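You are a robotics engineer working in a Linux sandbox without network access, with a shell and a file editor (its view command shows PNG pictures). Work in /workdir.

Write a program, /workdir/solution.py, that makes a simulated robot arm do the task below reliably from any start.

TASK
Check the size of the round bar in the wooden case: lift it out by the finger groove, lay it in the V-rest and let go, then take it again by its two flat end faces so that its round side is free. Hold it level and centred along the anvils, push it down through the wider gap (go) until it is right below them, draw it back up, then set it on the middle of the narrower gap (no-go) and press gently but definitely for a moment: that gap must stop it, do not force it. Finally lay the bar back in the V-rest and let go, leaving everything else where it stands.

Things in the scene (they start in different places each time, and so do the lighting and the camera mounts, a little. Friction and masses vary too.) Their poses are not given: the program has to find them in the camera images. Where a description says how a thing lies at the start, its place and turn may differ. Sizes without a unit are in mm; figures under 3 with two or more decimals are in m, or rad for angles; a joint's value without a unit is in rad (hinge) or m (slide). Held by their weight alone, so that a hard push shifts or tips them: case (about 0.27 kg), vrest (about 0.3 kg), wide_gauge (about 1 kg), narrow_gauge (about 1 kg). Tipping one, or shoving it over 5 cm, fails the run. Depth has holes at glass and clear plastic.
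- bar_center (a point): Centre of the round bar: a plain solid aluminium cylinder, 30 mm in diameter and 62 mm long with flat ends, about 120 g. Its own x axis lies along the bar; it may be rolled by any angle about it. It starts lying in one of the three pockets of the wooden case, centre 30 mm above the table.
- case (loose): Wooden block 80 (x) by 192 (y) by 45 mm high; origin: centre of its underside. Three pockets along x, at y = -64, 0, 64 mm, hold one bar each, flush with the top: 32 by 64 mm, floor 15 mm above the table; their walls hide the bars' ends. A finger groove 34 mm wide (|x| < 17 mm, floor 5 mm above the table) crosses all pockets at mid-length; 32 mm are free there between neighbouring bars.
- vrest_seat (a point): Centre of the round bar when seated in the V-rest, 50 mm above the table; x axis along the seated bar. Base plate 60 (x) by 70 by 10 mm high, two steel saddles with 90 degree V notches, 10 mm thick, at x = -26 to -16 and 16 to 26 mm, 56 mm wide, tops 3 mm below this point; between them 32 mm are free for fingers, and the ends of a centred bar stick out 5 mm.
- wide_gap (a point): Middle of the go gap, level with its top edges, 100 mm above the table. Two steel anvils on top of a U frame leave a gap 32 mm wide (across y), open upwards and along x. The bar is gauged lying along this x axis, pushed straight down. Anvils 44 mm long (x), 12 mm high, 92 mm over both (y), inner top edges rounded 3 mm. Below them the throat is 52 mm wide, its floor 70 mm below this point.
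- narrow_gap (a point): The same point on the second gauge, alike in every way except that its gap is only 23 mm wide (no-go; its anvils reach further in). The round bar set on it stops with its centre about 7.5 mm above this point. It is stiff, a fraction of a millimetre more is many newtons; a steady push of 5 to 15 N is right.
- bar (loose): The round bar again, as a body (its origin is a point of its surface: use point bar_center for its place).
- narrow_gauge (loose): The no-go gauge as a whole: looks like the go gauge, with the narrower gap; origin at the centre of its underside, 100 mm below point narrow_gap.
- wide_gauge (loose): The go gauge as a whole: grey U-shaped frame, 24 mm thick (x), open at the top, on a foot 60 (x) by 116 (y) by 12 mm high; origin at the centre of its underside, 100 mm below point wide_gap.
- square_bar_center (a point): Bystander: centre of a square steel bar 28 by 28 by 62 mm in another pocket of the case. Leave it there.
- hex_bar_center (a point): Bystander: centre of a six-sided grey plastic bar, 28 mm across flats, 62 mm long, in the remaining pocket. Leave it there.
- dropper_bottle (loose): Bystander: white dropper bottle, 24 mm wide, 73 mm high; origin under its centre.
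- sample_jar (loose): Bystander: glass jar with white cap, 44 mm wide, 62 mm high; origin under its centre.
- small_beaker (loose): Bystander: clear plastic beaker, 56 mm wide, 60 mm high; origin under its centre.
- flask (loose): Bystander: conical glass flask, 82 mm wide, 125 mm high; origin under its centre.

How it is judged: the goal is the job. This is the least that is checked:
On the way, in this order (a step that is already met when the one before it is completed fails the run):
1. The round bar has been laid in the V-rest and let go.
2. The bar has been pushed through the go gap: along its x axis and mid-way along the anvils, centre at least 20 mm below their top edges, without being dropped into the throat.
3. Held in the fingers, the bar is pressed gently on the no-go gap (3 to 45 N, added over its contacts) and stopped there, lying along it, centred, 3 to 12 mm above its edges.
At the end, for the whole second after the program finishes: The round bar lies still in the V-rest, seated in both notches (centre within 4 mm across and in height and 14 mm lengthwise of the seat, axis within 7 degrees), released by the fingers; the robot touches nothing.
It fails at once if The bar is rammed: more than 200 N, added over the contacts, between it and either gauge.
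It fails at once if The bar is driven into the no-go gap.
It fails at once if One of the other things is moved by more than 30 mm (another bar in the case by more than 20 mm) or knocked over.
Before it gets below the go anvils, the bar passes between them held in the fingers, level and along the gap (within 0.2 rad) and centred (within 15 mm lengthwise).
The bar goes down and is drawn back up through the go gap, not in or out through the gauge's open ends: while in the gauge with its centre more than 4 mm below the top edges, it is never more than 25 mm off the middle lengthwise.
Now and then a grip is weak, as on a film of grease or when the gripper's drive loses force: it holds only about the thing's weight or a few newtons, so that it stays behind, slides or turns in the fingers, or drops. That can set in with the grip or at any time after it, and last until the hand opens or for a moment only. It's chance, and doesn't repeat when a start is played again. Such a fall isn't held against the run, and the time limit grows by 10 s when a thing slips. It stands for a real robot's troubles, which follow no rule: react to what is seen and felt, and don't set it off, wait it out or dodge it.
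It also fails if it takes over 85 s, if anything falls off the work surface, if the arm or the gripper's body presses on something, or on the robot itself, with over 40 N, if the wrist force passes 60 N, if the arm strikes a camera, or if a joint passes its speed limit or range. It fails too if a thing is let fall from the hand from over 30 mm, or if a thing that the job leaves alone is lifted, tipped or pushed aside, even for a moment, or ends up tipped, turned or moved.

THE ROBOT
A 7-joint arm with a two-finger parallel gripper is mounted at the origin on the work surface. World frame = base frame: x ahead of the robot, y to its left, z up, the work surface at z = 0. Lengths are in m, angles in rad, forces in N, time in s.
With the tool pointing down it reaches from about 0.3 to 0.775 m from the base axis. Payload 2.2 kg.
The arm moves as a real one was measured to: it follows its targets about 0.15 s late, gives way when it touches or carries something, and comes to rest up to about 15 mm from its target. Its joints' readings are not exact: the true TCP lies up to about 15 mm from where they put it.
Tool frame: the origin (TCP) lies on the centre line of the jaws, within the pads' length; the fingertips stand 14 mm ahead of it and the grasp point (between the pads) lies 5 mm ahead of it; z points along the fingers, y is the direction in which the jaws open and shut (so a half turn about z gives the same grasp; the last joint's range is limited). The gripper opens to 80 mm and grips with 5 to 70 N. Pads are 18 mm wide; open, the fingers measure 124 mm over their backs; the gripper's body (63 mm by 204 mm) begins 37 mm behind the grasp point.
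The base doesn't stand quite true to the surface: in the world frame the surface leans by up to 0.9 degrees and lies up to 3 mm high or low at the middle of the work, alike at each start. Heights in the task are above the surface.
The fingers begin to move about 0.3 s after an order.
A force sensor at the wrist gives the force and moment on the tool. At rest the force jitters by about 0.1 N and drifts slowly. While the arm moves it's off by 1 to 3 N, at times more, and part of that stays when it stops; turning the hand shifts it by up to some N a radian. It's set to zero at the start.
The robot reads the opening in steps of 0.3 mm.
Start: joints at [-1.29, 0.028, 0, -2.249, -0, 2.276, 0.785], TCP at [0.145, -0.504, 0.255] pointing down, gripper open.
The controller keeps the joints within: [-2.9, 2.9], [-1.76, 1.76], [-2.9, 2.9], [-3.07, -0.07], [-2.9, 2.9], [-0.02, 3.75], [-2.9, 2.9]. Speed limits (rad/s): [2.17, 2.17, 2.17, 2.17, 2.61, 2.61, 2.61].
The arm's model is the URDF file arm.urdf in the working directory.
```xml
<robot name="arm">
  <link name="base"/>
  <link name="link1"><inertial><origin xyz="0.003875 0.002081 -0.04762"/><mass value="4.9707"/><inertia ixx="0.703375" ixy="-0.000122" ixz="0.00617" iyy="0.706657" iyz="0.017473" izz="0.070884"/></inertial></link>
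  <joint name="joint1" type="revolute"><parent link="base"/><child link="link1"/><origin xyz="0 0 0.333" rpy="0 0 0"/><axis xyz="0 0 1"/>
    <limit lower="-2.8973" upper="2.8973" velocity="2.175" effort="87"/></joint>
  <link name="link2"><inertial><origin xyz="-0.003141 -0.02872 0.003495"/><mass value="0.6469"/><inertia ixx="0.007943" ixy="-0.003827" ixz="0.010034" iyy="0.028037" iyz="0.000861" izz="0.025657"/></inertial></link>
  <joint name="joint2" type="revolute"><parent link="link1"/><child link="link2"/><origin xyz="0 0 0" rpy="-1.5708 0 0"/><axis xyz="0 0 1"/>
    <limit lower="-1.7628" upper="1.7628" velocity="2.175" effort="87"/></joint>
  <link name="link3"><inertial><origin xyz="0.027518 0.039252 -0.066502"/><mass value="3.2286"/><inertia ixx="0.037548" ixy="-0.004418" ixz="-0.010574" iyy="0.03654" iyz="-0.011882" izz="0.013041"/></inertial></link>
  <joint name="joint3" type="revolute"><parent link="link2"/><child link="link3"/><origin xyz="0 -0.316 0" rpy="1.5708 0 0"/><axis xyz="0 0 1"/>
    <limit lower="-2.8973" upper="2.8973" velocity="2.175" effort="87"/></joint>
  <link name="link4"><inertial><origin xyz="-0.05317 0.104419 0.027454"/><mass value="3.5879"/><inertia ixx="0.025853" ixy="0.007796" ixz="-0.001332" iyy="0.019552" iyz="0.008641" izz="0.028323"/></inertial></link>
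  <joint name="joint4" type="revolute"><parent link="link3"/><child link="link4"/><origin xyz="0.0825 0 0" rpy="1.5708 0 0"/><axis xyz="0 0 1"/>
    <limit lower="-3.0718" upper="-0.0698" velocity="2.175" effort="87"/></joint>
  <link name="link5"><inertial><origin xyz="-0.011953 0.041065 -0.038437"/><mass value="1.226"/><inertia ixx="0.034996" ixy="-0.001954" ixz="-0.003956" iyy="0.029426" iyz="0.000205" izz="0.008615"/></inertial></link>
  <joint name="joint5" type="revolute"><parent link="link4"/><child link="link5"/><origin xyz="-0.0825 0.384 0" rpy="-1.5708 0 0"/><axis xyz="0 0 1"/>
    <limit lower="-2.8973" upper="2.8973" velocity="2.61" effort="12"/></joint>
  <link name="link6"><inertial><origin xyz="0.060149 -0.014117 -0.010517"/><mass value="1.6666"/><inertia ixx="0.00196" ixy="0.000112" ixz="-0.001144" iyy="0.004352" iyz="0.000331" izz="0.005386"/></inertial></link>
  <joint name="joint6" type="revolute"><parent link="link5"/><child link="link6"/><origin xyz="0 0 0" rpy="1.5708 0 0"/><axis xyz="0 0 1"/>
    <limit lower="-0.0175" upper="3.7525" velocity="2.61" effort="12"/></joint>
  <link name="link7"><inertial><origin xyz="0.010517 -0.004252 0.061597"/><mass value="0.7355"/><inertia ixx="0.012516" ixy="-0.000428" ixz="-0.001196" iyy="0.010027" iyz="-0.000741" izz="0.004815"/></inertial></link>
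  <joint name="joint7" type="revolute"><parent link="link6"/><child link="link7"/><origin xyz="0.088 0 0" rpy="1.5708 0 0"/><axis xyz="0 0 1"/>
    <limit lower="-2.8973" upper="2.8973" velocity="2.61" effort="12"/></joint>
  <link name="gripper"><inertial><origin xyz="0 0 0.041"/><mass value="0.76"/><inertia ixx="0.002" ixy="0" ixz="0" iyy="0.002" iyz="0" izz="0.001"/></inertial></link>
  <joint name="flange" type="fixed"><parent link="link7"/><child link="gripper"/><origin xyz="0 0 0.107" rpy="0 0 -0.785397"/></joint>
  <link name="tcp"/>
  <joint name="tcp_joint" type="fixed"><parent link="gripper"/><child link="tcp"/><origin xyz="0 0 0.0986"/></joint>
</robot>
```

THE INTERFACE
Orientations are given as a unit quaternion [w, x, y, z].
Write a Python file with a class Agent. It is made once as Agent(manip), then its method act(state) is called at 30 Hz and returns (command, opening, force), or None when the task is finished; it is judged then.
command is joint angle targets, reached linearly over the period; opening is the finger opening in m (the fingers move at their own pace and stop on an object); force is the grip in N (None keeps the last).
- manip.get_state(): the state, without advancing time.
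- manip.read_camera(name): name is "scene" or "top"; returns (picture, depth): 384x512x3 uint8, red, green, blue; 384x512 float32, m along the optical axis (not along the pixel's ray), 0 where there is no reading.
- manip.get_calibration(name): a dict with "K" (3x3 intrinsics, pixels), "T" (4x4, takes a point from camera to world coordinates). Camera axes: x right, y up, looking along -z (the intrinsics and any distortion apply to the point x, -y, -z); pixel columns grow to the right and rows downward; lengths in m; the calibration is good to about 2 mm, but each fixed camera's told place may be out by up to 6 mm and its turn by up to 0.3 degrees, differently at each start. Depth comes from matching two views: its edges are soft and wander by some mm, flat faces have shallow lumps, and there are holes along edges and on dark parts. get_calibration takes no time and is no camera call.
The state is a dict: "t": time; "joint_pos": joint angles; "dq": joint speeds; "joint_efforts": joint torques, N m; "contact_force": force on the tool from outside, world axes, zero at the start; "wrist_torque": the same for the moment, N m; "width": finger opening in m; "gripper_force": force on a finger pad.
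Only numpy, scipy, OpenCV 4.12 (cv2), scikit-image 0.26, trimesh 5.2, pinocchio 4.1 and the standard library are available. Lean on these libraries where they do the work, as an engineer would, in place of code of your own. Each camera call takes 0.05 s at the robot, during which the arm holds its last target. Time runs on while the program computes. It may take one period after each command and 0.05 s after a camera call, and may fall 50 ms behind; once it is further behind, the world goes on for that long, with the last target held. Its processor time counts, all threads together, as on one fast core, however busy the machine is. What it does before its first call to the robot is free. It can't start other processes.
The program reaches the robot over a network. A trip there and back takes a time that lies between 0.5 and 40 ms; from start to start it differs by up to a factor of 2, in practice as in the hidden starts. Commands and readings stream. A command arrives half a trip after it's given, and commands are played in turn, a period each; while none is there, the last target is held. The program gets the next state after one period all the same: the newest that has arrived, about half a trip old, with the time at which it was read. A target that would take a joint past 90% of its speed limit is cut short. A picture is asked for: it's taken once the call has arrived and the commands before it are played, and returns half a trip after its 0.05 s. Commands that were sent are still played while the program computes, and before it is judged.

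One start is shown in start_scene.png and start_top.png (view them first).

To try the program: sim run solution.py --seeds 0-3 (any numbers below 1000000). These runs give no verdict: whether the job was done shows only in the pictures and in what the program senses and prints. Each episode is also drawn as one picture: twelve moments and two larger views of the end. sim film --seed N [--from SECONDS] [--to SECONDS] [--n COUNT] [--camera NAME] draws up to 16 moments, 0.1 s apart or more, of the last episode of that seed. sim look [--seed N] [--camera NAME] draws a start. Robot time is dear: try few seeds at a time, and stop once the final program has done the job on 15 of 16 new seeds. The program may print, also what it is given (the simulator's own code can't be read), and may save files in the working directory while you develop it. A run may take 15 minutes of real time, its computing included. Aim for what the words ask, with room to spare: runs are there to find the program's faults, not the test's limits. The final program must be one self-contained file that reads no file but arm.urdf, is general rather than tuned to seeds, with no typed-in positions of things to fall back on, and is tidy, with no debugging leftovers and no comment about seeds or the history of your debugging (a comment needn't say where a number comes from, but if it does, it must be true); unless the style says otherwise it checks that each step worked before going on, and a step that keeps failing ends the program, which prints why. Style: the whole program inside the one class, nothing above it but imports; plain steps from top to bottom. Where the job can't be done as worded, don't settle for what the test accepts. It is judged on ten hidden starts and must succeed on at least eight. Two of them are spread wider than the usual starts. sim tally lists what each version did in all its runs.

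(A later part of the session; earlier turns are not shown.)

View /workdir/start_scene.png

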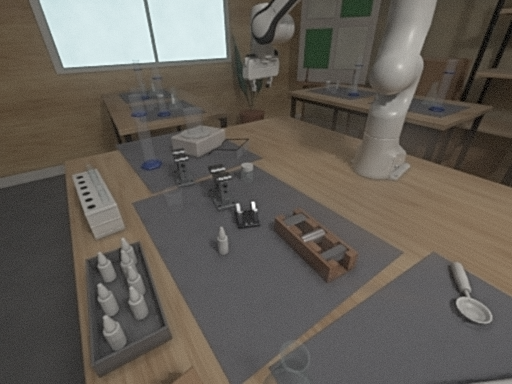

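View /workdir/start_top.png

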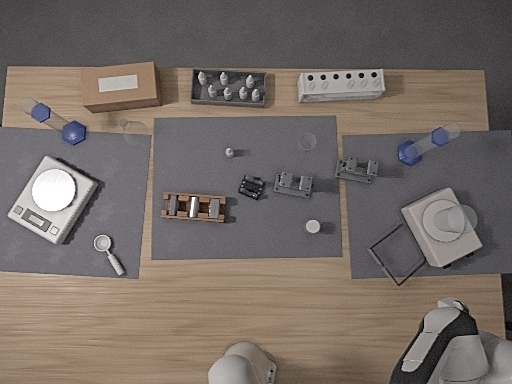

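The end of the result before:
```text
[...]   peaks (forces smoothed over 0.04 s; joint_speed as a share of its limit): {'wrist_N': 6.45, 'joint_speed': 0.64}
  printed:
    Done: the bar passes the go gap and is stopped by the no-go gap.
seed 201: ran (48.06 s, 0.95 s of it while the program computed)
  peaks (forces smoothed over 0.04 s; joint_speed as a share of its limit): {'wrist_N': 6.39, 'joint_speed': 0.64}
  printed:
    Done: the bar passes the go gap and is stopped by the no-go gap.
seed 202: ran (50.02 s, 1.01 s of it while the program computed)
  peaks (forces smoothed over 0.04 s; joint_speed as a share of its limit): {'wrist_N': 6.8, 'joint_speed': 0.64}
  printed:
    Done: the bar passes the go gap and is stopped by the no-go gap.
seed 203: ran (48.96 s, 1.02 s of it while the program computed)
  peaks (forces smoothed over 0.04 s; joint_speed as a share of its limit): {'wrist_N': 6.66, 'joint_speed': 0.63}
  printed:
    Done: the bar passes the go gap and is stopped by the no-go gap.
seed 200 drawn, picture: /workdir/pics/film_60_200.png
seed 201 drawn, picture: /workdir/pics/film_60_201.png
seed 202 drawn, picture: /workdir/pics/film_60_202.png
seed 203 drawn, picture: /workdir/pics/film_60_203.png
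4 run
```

```bash
cd /workdir && md5sum solution.py && wc -l solution.py && sim run solution.py --seeds 204-207
```

```bash
cd /workdir && cat solution.py
```

```text
adc4a917a0de057e2f7404804d96be04  solution.py
967 solution.py
seed 204: ran (48.33 s, 1.02 s of it while the program computed)
  peaks (forces smoothed over 0.04 s; joint_speed as a share of its limit): {'wrist_N': 6.87, 'joint_speed': 0.63}
  printed:
    Done: the bar passes the go gap and is stopped by the no-go gap.
seed 205: ran (48.75 s, 1.01 s of it while the program computed)
  peaks (forces smoothed over 0.04 s; joint_speed as a share of its limit): {'wrist_N': 6.66, 'joint_speed': 0.63}
  printed:
    Done: the bar passes the go gap and is stopped by the no-go gap.
seed 206: ran (50.78 s, 1.05 s of it while the program computed)
  peaks (forces smoothed over 0.04 s; joint_speed as a share of its limit): {'wrist_N': 6.67, 'joint_speed': 0.63}
  printed:
    21.8 s: the grip is weak; gripping anew.
    Done: the bar passes the go gap and is stopped by the no-go gap.
seed 207: ran (46.97 s, 1.0 s of it while the program computed)
  peaks (forces smoothed over 0.04 s; joint_speed as a share of its limit): {'wrist_N': 6.69, 'joint_speed': 0.63}
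  printed:
    Done: the bar passes the go gap and is stopped by the no-go gap.
seed 204 drawn, picture: /workdir/pics/film_64_204.png
seed 205 drawn, picture: /workdir/pics/film_64_205.png
seed 206 drawn, picture: /workdir/pics/film_64_206.png
seed 207 drawn, picture: /workdir/pics/film_64_207.png
4 run
```

```text
import itertools
from collections import deque

import cv2
import numpy as np
import pinocchio as pin
from scipy import ndimage
from scipy.optimize import least_squares
from scipy.spatial.transform import Rotation
from scipy.special import expit


class Agent:
    """Gauges the round bar: case, V-rest, go gap, no-go gap, V-rest.

    Places are in the table frame, whose plane z = 0 is the work surface. A pose is
    (x, y, z, yaw). A hand pose is that of the TCP with the fingers down, followed by a tilt
    about the tool's x axis. A shape is an array of boxes, each as three (low, high) pairs.
    The steps are generators that yield once per control period.
    """

    class Trouble(Exception):
        """A step did not work; the message says why."""

    DT = 1 / 30
    ATTEMPTS = 5
    GRIP_FORCE = 40.0
    PRESS_FORCE = 8.0
    GIVE = 0.002                # sideways speed per newton of a compliant hand

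    RADIUS, LENGTH, WEIGHT = 0.015, 0.062, 1.2
    POCKETS, POCKET_Z = (-0.064, 0.0, 0.064), 0.030
    SEAT_Z, ANVIL_Z, NO_GO_Z, THROAT_Z = 0.050, 0.100, 0.1075, 0.045
    BELOW_ANVILS_Z = 0.069      # the bar's centre when all of it is below the anvils
    TRAVEL_Z = 0.155            # the bar's centre when carried
    GRASP_POINT, FINGERTIPS = 0.005, 0.014      # ahead of the TCP
    OPENINGS = {False: 0.046, True: 0.080}      # for the round side, and for the ends
    TILTS = (0, 0.08, -0.08, 0.16, -0.16, 0.26, -0.26, 0.4, -0.4)

    # The arm's response, fitted to its logged torques: springs and dampers at the joints and
    # at the flange, dry friction, and a steady load that its controller leaves uncompensated.
    JOINT_SPRING = np.diag([40.0, 30, 50, 25, 35, 25, 10])
    JOINT_DAMPER = np.diag([4.0, 6, 5, 5, 3, 2, 1])
    FLANGE_SPRING = np.diag([750.0, 750, 750, 15, 15, 15])
    FLANGE_DAMPER = np.diag([37.0, 37, 37, 2, 2, 2])
    FRICTION = np.array([0.8, 1.16, 0.68, 0.85, 0.8, 0.9, 0.49])
    STEADY_LOAD = np.array([-0.13, -1.6, 0.0, 0.9, 0.0, 0.06, 0.1])

    def __init__(self, manip):
        cv2.setNumThreads(1)
        self.manip = manip
        self.model = pin.buildModelFromUrdf("arm.urdf")
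        self.data = self.model.createData()
        self.tcp = self.model.getFrameId("tcp")
        self.flange = self.model.getFrameId("gripper")
        self.shapes = {
            "case": self.mirrored((17, 40, -96, 96, 0, 45), (-17, 17, -96, 96, 0, 5),
                                  (-17, 17, -14, 14, 15, 44), (-17, 17, 50, 78, 15, 44)),
            "rest": self.mirrored((-30, 30, -35, 35, 0, 10), (16, 26, -28, 28, 10, 31),
                                  (16, 26, 6, 28, 31, 39), (16, 26, 14, 28, 39, 47)),
            "go": self.gauge_shape(32),
            "no_go": self.gauge_shape(23),
        }
        self.poses = {}
        self.cameras = {}
        self.table = np.eye(4)          # table frame to base frame
        self.shift = np.zeros(5)        # true hand pose less the pose by the joint readings
        self.measured_at = np.zeros(2)  # where the shift was last measured
        self.forces = deque(maxlen=8)
        self.force_zero = np.zeros(3)
        self.integral = np.zeros(7)
        self.push = 0.0                 # downward force asked of the arm
        self.opening = self.OPENINGS[True]
        self.held_width = None          # None while the hand is empty
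        self.by_ends = False
        self.hang = self.GRASP_POINT    # from the TCP to the bar's centre
        self.go_done = self.no_go_done = False
        self.script = self.job()

    def act(self, state):
        self.state = state
        self.forces.append(state["contact_force"])
        try:
            next(self.script)
        except StopIteration:
            return None
        except self.Trouble as trouble:
            print(f"Stopped: {trouble}.")
            return None
        return self.joint_command(), self.opening, self.GRIP_FORCE

    # ------------------------------------------------------------------ the job

    def job(self):
        """Do the steps in order. After trouble, get the bar back to the V-rest and go on."""
        self.survey()
        bar = self.pockets[0]
        for _ in range(self.ATTEMPTS):
            try:
                if not self.held_width:
                    if bar is None:
                        bar = yield from self.find_bar()
                    if self.is_standing(bar):
                        yield from self.tip_over(bar)
                        bar = None
                        continue
                    if not self.is_seated(bar):
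                        yield from self.pick(bar)
                if self.held_width:
                    yield from self.lay_in_rest()
                if not self.no_go_done:
                    yield from self.pick(self.seat(), ends_only=True)
                    if not self.go_done:
                        yield from self.pass_go_gap()
                    yield from self.press_on_no_go_gap()
                    yield from self.lay_in_rest()
                bar = yield from self.find_bar()
                if self.is_seated(bar):
                    print("Done: the bar passes the go gap and is stopped by the no-go gap.")
                    return
                self.report("the bar is not seated in the V-rest")
            except self.Trouble as trouble:
                self.report(trouble)
                bar = None
                yield from self.withdraw()
        raise self.Trouble(f"the job went wrong {self.ATTEMPTS} times")

    def pick(self, bar, ends_only=False):
        """Take the bar that lies at the given pose, and lift it."""
        self.by_ends, self.hang, tilt = self.choose_grasp(bar, ends_only)
        self.opening = self.OPENINGS[self.by_ends]
        goal = yield from self.hover(bar, tilt)
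        tips_clear = bar[2] + self.RADIUS + self.FINGERTIPS + 0.004
        yield from self.move(self.at_height(goal, tips_clear), speed=0.25, force_limit=7)
        if not (yield from self.feel(goal[2], 0.03, 4)):
            if self.hand()[2] > goal[2] + 0.004:
                raise self.Trouble("the hand is blocked on its way to the bar")
            self.hold(self.hand() + [0, 0, 0.001, 0, 0])
        if not (yield from self.grip()):
            if bar is self.pockets[0]:
                self.pockets.rotate(-1)
            raise self.Trouble("the fingers did not close on the round bar")
        if self.is_in_throat(bar):
            yield from self.draw_out_of_throat()
        elif not (yield from self.feel(goal[2] + 0.015, 0.03, 6, compliant=True)):
            raise self.Trouble("the bar is caught")
        yield from self.lift()

    def lay_in_rest(self):
        """Lower the bar until the notches carry it, let go and lift the hand clear."""
        tilt = 0.0
        if not self.by_ends:
            tilted = [(False, self.hang, angle) for angle in self.TILTS]
            tilt = self.first_with_room(self.seat(), tilted)[2]
        goal = yield from self.hover(self.seat(), tilt)
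        yield from self.move(goal + [0, 0, 0.020, 0, 0], speed=0.25, force_limit=7)
        yield from self.zero_force()
        landed = yield from self.set_down(goal[2], reach=0.018)
        if not landed and not self.is_supported():
            raise self.Trouble("the bar did not meet the V-rest")
        if not self.by_ends:    # the jaws centre the bar, so the notches show where the hand is
            across = self.upright(np.r_[self.seat(), 0])[:, 1]
            self.shift[:3] += across * np.clip((goal - self.hand())[:3] @ across, -0.003, 0.003)
        yield from self.let_go()
        yield from self.lift()

    def pass_go_gap(self):
        """Push the bar down through the go gap until it is below the anvils, and draw it up."""
        below = yield from self.hover(self.at_height(self.poses["go"], self.BELOW_ANVILS_Z))
        above = self.at_height(below, self.ANVIL_Z + 0.018 + self.hang)
        yield from self.move(above, speed=0.1, force_limit=7)
        yield from self.zero_force()
        if not self.is_grip_firm():
            raise self.Trouble("the grip is too weak to gauge with")
        yield from self.feel(below[2], 0.016, 4, compliant=True)
        yield from self.wait(0.4)
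        through = self.hand()[2] < below[2] + 0.002
        drawn_up = yield from self.feel(above[2], 0.024, 4, compliant=True)
        if not (through and drawn_up):
            raise self.Trouble("the bar sticks in the go gap")
        self.go_done = True
        yield from self.lift()

    def press_on_no_go_gap(self):
        """Set the bar on the no-go gap and press; take a new grip there if it slides."""
        stop = yield from self.hover(self.at_height(self.poses["no_go"], self.NO_GO_Z))
        for _ in range(3):
            yield from self.move(stop + [0, 0, 0.016, 0, 0], speed=0.1, force_limit=7)
            yield from self.zero_force()
            landed = yield from self.set_down(stop[2], reach=0.006)
            if landed and (yield from self.press()):
                self.no_go_done = True
                yield from self.lift()
                return
            if not self.is_supported():
                # A bar that has ridden up in the fingers may have fallen short in the go gap too.
                self.go_done = False
                raise self.Trouble("the bar did not meet the no-go gap")
            self.report("the bar slides in the fingers; gripping it anew")
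            yield from self.let_go()
            yield from self.move(self.at_height(self.hand(), stop[2]))
            if not (yield from self.grip()):
                raise self.Trouble("the fingers did not close on the bar's ends")
        raise self.Trouble("the grip does not hold the bar against the no-go gap")

    def set_down(self, z, reach):
        """Lower the bar onto something expected at hand height z. True if it lands there."""
        if not (yield from self.feel(z + 0.004, 0.02, 3, compliant=True)):
            return True
        return not (yield from self.feel(z - reach, 0.008, 3, compliant=True))

    def press(self):
        """Press steadily for a second. True if the bar stayed put under the full force."""
        self.hold(self.hand())
        start_z = self.hand()[2]
        self.push = 2.0
        steady = 0.0
        for _ in range(round(4 / self.DT)):
            force = self.force()
            self.push += np.clip(2.5 * (self.PRESS_FORCE - force[2]), -8, 8) * self.DT
            self.push = min(self.push, 1.7 * self.PRESS_FORCE)
            self.target[:2] += self.GIVE * self.side_load(force) * self.DT
            steady = steady + self.DT if -2 < force[2] - self.PRESS_FORCE < 5 else 0.0
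            if steady > 1.0 or self.hand()[2] < start_z - 0.004:
                break
            yield from self.tick()
        self.push = 0.0
        return steady > 1.0

    def draw_out_of_throat(self):
        """Bring a bar that was picked off the throat's floor back up through the go gap."""
        gauge = self.poses["go"]
        under = self.hand_pose(self.at_height(gauge, self.THROAT_Z + 0.012))
        yield from self.move(self.at_height(self.hand(), under[2]))
        yield from self.move(under)
        yield from self.zero_force()
        if not (yield from self.feel(self.ANVIL_Z + 0.02 + self.hang, 0.018, 4, compliant=True)):
            raise self.Trouble("the bar sticks under the go anvils")

    def tip_over(self, bar):
        """Nudge the top of a bar that has landed on its end, towards the most room."""
        self.report("the bar stands on its end; tipping it over")

        def room(yaw):
            line = self.to_table(np.outer([-0.03, 0.04, 0.07], [1, 0, 0]), np.r_[bar[:3], yaw])
            return np.linalg.norm(self.obstacles[:, None, :2] - line[:, :2], axis=-1).min()

        yaw = max(np.arange(12) * np.pi / 6, key=room)
        ahead = np.array([np.cos(yaw), np.sin(yaw), 0, 0, 0])
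        self.by_ends, self.hang, self.opening = False, self.FINGERTIPS, 0.0
        top = yield from self.hover(np.r_[bar[:2], self.LENGTH, yaw])
        start = top - 0.031 * ahead - [0, 0, 0.008, 0, 0]
        yield from self.move(self.at_height(start, self.hand()[2]))
        yield from self.move(start, speed=0.2, force_limit=7)
        # The near edge rises as the bar tips; a level push would only slide it along.
        yield from self.move(top - 0.010 * ahead + [0, 0, 0.002, 0, 0], speed=0.08, force_limit=7)
        yield from self.move(top + 0.012 * ahead + [0, 0, 0.002, 0, 0], speed=0.08, force_limit=7)
        yield from self.lift()

    def withdraw(self):
        """Go straight up, keeping hold of the bar if it is still in the fingers."""
        self.push = 0.0
        self.measured_at = np.zeros(2)
        self.hold(self.hand())
        if not self.held_width:
            self.opening = self.OPENINGS[self.by_ends]
        try:
            yield from self.lift()
        except self.Trouble as trouble:
            self.report(trouble)
            self.opening = self.OPENINGS[self.by_ends]

    def report(self, trouble):
        print(f"{self.state['t']:.1f} s: {trouble}.")

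    # ------------------------------------------------------------------ the fingers

    def grip(self):
        """Close the fingers firmly. True if what they hold has the round bar's size."""
        width = self.LENGTH if self.by_ends else 2 * self.RADIUS
        yield from self.wait(0.1)
        for _ in range(3):
            self.opening = 0.0
            yield from self.zero_force()
            for _ in range(round(1 / self.DT)):
                if self.state["gripper_force"] > 1:
                    break
                yield
            yield from self.wait(0.25)
            if not -0.0017 < self.state["width"] - width < 0.0007:
                yield from self.let_go()
                return False
            if self.is_grip_firm():
                self.held_width = self.state["width"]
                return True
            self.report("the grip is weak; gripping anew")
            yield from self.let_go()
        raise self.Trouble("the grip stays weak")

    def is_grip_firm(self):
        return self.state["gripper_force"] > 0.5 * self.GRIP_FORCE

    def is_supported(self):
        """Whether something has taken the bar's weight off the hand."""
        return self.force()[2] > 0.6 * self.WEIGHT

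    def check_grip(self):
        if self.held_width and self.state["width"] < self.held_width - 0.005:
            self.held_width = None
            raise self.Trouble("the bar slipped out of the fingers")

    def let_go(self):
        self.held_width = None
        self.hold(self.hand())
        self.opening = self.OPENINGS[self.by_ends]
        for _ in range(60):
            yield from self.tick()
            if self.state["width"] > self.opening - 0.004:
                return
        raise self.Trouble("the fingers do not open")

    def choose_grasp(self, bar, ends_only):
        """The plainest grasp that keeps the hand clear: (by ends, hang, tilt).

        The hand's body is long, so beside tall things it tilts about the bar or grips higher up.
< truncated lines 326-667 >
... short pieces of a shape's edges, and which of them the eye can see."""
        pieces = []
        for box, axis in itertools.product(shape, range(3)):
            others = [i for i in range(3) if i != axis]
            count = max(1, round(np.ptp(box[axis]) / 0.03))
            for corner in itertools.product(*box[others]):
                line = np.zeros((6 * count, 3))
                line[:, others] = corner
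                line[:, axis] = np.linspace(box[axis, 0] + 0.002, box[axis, 1] - 0.002, len(line))
                pieces += list(line.reshape(count, 6, 3))
        pieces = np.array(pieces)
        start = pieces[:, :, None, :, None]
        crossings = (shape + [0.0002, -0.0002] - start) / (eye[:, None] - start)
        enter, leave = crossings.min(axis=-1).max(axis=-1), crossings.max(axis=-1).min(axis=-1)
        return pieces, ~((enter < leave) & (leave > 0)).any(axis=-1)

    def align_top_camera(self, scene_cloud):
        """Shift, turn and scale what the top camera saw, to agree with the scene camera."""
        points = scene_cloud[scene_cloud[..., 2] > 0.006]
        middle = np.mean(list(self.poses.values()), axis=0)[:2]
        near = {}
        for name, pose in self.poses.items():
            local = self.to_local(points, pose)
            around = np.flatnonzero(np.linalg.norm(local, axis=1) < 0.15)
            around = around[self.distance(self.shapes[name], local[around]) < 0.018]
            near[name] = points[around[::1 + len(around) // 900]]

        def correction(x):
            frame = np.eye(4)
            frame[:2, :2] = (1 + x[3]) * Rotation.from_euler("z", x[2]).as_matrix()[:2, :2]
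            frame[:2, 3] = x[:2] + middle - frame[:2, :2] @ middle
            return frame

        def corrected(x):
            return {name: np.r_[(correction(x) @ np.r_[pose[:3], 1])[:3], pose[3] + x[2]]
                    for name, pose in self.poses.items()}

        def misses(x):
            return np.concatenate([self.distance(self.shapes[name], self.to_local(near[name], pose))
                                   for name, pose in corrected(x).items()])

        x = np.zeros(4)
        for scale in (0.008, 0.002):
            x = least_squares(misses, x, loss="cauchy", f_scale=scale, ftol=1e-5).x
        self.poses = corrected(x)
        self.cameras["top"]["T"] = correction(x) @ self.cameras["top"]["T"]

    def rank_pockets(self, views):
        """The three bars' poses, the likeliest round one first.

        The round bar's top is shaded from side to side; the others' tops are flat and even.
        """
        case = self.poses["case"]
        pockets = [np.r_[self.to_table(np.r_[0, y, self.POCKET_Z], case), case[3]]
                   for y in self.POCKETS]
        strip = self.patch(np.linspace(-0.022, 0.022, 15), np.linspace(-0.0055, 0.0055, 9), 0.014)
        shading = np.zeros(len(pockets))
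        for name, (picture, _) in views.items():
            strips = [self.project(name, self.to_table(strip, pocket)) for pocket in pockets]
            if self.is_in_view(np.array(strips)):
                for i, pixels in enumerate(strips):
                    profile = np.median(self.sample(picture, pixels).mean(axis=-1), axis=0)
                    shading[i] += np.log(profile.std() + 1)
        return deque(pockets[i] for i in np.argsort(-shading))

    def find_obstacles(self, views):
        """Points on everything that the hand must not touch, glass included."""
        loose = np.vstack([self.cloud(name, depth)[self.is_smooth(depth)]
                           for name, (_, depth) in views.items()])
        reach = np.hypot(loose[:, 0], loose[:, 1])
        loose = loose[(loose[:, 2] > 0.015) & (loose[:, 2] < 0.2) & (reach > 0.2) & (reach < 0.9)]
        fixtures = []
        for name, pose in self.poses.items():
            shape = self.shapes[name]
            half = shape[:, :2, 1].max(axis=0) + 0.012
            loose = loose[(abs(self.to_local(loose, pose)[:, :2]) > half).any(axis=1)]
            for x, y, z in shape:
                rows = int(np.ptp(y) / 0.005) + 2
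                top = self.patch(np.linspace(*x, 8), np.linspace(*y, rows), z[1])
                fixtures.append(self.to_table(top.reshape(-1, 3), pose))

        # Glass stands on the table, and leaves holes in the depth of both cameras.
        grid = np.moveaxis(np.mgrid[0.2:0.9:0.007, -0.7:0.7:0.007, 0.02:0.13:0.02], 0, -1)
        glass = np.ones(grid.shape[:-1], bool)
        for name, (_, depth) in views.items():
            holes = ndimage.binary_opening(ndimage.binary_fill_holes(np.isnan(depth)), iterations=2)
            pixels = np.round(self.project(name, grid)).astype(int)
            glass &= holes[pixels[..., 1].clip(0, len(holes) - 1),
                           pixels[..., 0].clip(0, len(holes.T) - 1)]
        glass = grid[np.logical_and.accumulate(glass, axis=-1)]
        blur = [0, 0, 0.008]        # depth rounds off thin tips
        return np.vstack([*fixtures, loose + blur, glass])

    def measure_hand(self):
        """Fit the hand to the scene camera's depth, and update self.shift.

        As that camera sees it, the lower body is a rounded box, 35 by 198 mm at 55 mm above the
        TCP and tapering upwards, with flat sides from 36 mm up; the wrist is 88 mm thick.
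        """
        told = self.hand()[:4]
        cloud = self.cloud("scene", self.photograph("scene", 2)[1])
        points = cloud[(abs(cloud - told[:3] - [0, 0, 0.08]) < [0.14, 0.14, 0.08]).all(axis=-1)]
        eye = self.cameras["scene"]["T"][:2, 3]
        sight = told[:2] - eye
        corners = np.array(list(itertools.product((0.017, -0.017), (0.0985, -0.0985), (0.053,))))

        def surface(local):
            x, y, z = local.T
            u, v = abs(x) - 0.0146, abs(y) - 0.0959 + 0.095 * (z - 0.055)
            body = np.hypot(u.clip(0), v.clip(0)) + np.maximum(u, v).clip(None, 0) - 0.003
            return np.where(z < 0.09, body, np.hypot(x, y) - 0.0442)

        def outline_middle(body):
            rays = body[:, :2] - eye
            side = rays @ [-sight[1], sight[0]] / (rays @ sight) * np.linalg.norm(sight)
            return (side.min() + side.max()) / 2

        pose = told.copy()
        for tolerance in (0.02, 0.006):
            local = self.to_local(points, pose)
            x, y, z = local.T
            near = abs(surface(local)) < tolerance
            rounded = (abs(y) > 0.08) & (abs(x) > 0.011) & (tolerance < 0.01)
            body = near & (abs(z - 0.055) < 0.013)
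            wrist = near & (abs(z - 0.136) < 0.014) & (y > -0.01)
            if body.sum() < 60:
                raise self.Trouble("the scene camera does not see the hand")
            faces = points[body & ~rounded | wrist]
            middle = outline_middle(points[body])

            def misses(step):
                moved = pose + np.insert(step, 2, 0)
                miss = surface(self.to_local(faces, moved))
                miss *= 6 / np.sqrt(len(miss) * (1 + (miss / 0.002) ** 2))
                return np.r_[miss, outline_middle(self.to_table(corners, moved)) - middle]

            pose += np.insert(least_squares(misses, np.zeros(3), x_scale=[1, 1, 10]).x, 2, 0)
            x, y, z = self.to_local(points, pose).T
            side = (abs(abs(x) - 0.0176) < 0.004) & (abs(y) < 0.085) & (abs(z - 0.035) < 0.025)
            if side.sum() > 100:    # its points spread evenly from the lower edge up to 0.06
                pose[2] += 2 * z[side].mean() - 0.06 - 0.036
        if np.linalg.norm(pose[:3] - told[:3]) > 0.03:
            raise self.Trouble("the hand is not where its joints say")
        self.shift[:4] += pose - told

    def find_bar(self):
        """Take the arm out of the top camera's way, and find the bar once it lies still."""
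        for side in (1, -1) if self.target[1] > 0 else (-1, 1):
            bearing = 0.9 * side
            yaw = self.target[3] + bearing - np.arctan2(self.target[1], self.target[0])
            yield from self.move(np.r_[0.3 * np.cos(bearing), 0.3 * np.sin(bearing), 0.22, yaw, 0])
            earlier = None
            for _ in range(12):
                picture, depth = self.photograph("top", 3)
                bar = self.locate_bar(self.cloud("top", depth))
                if bar is None:
                    break
                if bar is self.pockets[0] or self.is_seated(bar):
                    return bar
                if earlier is not None and np.linalg.norm(bar[:2] - earlier[:2]) < 0.0025:
                    self.follow_rest(picture, bar)
                    return bar
                earlier = bar
                yield from self.wait(0.3)
        raise self.Trouble("cannot find the bar lying still")

    def locate_bar(self, cloud):
        """The bar's pose, from where the heights have risen since the start, or None.

        A bar that stands on its end has NaN for its yaw.
        """
        rise = cloud[..., 2] - self.first_cloud[..., 2]
        arm = ndimage.binary_dilation(cloud[..., 2] > 0.15, iterations=4)
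        nearby = np.hypot(cloud[..., 0], cloud[..., 1]) < 0.85
        labels, count = ndimage.label((rise > 0.012) & (cloud[..., 2] > 0.012) & nearby & ~arm)
        areas = np.bincount(labels.ravel(), minlength=count + 2)[1:]
        if areas.max() > 60:
            points = cloud[labels == 1 + areas.argmax()]
            top = np.percentile(points[:, 2], 85) + 0.002
            points = points[points[:, 2] > top - 0.016, :2]
            spread, axes = np.linalg.eigh(np.cov(points.T))
            if spread[1] < 0.011 ** 2 and abs(top - self.LENGTH) < 0.006:
                return np.r_[points.mean(axis=0), self.LENGTH / 2, np.nan]
            yaw = np.arctan2(axes[1, 1], axes[0, 1])
            bar = np.r_[points.mean(axis=0), max(top - self.RADIUS, self.RADIUS), yaw]
            if self.is_in_throat(bar):      # half hidden, but the gauge fixes its height and yaw
                bar[2:] = self.THROAT_Z, self.poses["go"][3]
            return bar
        pocket = abs(self.to_local(self.first_cloud, self.pockets[0])) < [0.015, 0.008, 0.03]
        still_there = abs(np.nanmedian(rise[pocket.all(axis=-1)])) < 0.006
        return self.pockets[0] if still_there else None

    def follow_rest(self, picture, bar):
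        """The V-rest is light: look whether the falling bar has shifted it."""
        rest = self.poses["rest"]
        if np.linalg.norm(bar[:2] - rest[:2]) > 0.04:
            seen = self.snap(picture, "rest", rest)
            if np.linalg.norm(seen[:2] - rest[:2]) > 0.003:
                self.poses["rest"] = seen

    def seat(self):
        return self.at_height(self.poses["rest"], self.SEAT_Z)

    def is_seated(self, bar):
        offset = self.to_local(bar[:3], self.seat())
        askew = abs(np.sin(bar[3] - self.seat()[3]))
        return (abs(offset) < [0.010, 0.007, 0.007]).all() and askew < 0.25

    @staticmethod
    def is_standing(bar):
        return np.isnan(bar[3])

    def is_in_throat(self, bar):
        offset = self.to_local(bar[:3], self.at_height(self.poses["go"], self.THROAT_Z))
        return (abs(offset) < [0.015, 0.02, 0.02]).all()

    def photograph(self, name, count):
        """The mean of several pictures and depths; the depth is NaN where none has a reading."""
        pictures, depths = zip(*(self.manip.read_camera(name) for _ in range(count)))
        readings = np.count_nonzero(depths, axis=0)
        depth = np.sum(depths, axis=0) / np.where(readings, readings, np.nan)
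        return np.mean(pictures, axis=0, dtype=np.float32), depth

    def cloud(self, name, depth):
        k, frame = self.cameras[name]["K"], self.cameras[name]["T"]
        row, column = np.indices(depth.shape)
        right, up = (column - k[0, 2]) / k[0, 0], (k[1, 2] - row) / k[1, 1]
        rays = np.dstack([right, up, -np.ones_like(up)])
        return (rays * depth[..., None]) @ frame[:3, :3].T + frame[:3, 3]

    def project(self, name, points):
        k, frame = self.cameras[name]["K"], self.cameras[name]["T"]
        x, y, z = np.moveaxis((points - frame[:3, 3]) @ np.linalg.inv(frame[:3, :3]).T, -1, 0)
        return np.stack([k[0, 2] - k[0, 0] * x / z, k[1, 2] + k[1, 1] * y / z], axis=-1)

    @staticmethod
    def sample(image, pixels):
        return cv2.remap(image, pixels.astype(np.float32), None, cv2.INTER_CUBIC)

    @staticmethod
    def is_in_view(pixels):
        return ((pixels > 2) & (pixels < [509, 381])).all()

    @staticmethod
    def is_smooth(depth):
        """False where the depth is missing or smeared across an edge."""
        return np.hypot(*np.gradient(depth)) < 0.012

    # ------------------------------------------------------------------ geometry

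    @staticmethod
    def mirrored(*boxes):
        """A shape from boxes (x0, x1, y0, y1, z0, z1) in mm and their mirror images in x and y."""
        return np.array(sorted({(x, y, (z0, z1)) for x0, x1, y0, y1, z0, z1 in boxes
                                for x in ((x0, x1), (-x1, -x0))
                                for y in ((y0, y1), (-y1, -y0))})) / 1000

    def gauge_shape(self, gap_mm):
        return self.mirrored((-30, 30, -58, 58, 0, 12), (-12, 12, -26, 26, 12, 30),
                             (-12, 12, 26, 46, 12, 88), (-22, 22, gap_mm / 2, 46, 88, 100))

    @staticmethod
    def patch(xs, ys, z):
        """A level grid of points."""
        return np.stack(np.broadcast_arrays(xs[:, None], ys, z), axis=-1)

    @staticmethod
    def relief(shape, xy):
        """A shape's height over the given places, with edges as soft as the depth camera's."""
        height = 0.0
        for box in shape[np.argsort(shape[:, 2, 1])]:
            cover = expit((xy - box[:2, 0]) / 0.002) - expit((xy - box[:2, 1]) / 0.002)
            height = height + (box[2, 1] - height) * cover.prod(axis=-1)
        return height

    @staticmethod
    def distance(shape, points):
        """Each point's distance from a shape, negative inside it."""
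        beyond = abs(points[:, None] - shape.mean(axis=2)) - np.ptp(shape, axis=2) / 2
        outside, inside = np.linalg.norm(beyond.clip(0), axis=-1), beyond.max(axis=-1).clip(None, 0)
        return (outside + inside).min(axis=1)

    @staticmethod
    def to_table(points, pose):
        cos, sin = np.cos(pose[..., 3]), np.sin(pose[..., 3])
        x, y, z = np.moveaxis(points, -1, 0)
        return np.stack([pose[..., 0] + cos * x - sin * y, pose[..., 1] + sin * x + cos * y,
                         pose[..., 2] + z], axis=-1)

    @staticmethod
    def to_local(points, pose):
        return (points - pose[:3]) @ Rotation.from_euler("z", pose[3]).as_matrix()

    @staticmethod
    def upright(hand_pose):
        """The hand's axes, with z pointing from the fingers back to the wrist."""
        return Rotation.from_euler("ZX", hand_pose[3:]).as_matrix()

    @staticmethod
    def at_height(pose, z):
        return np.r_[pose[:2], z, pose[3:]]
```

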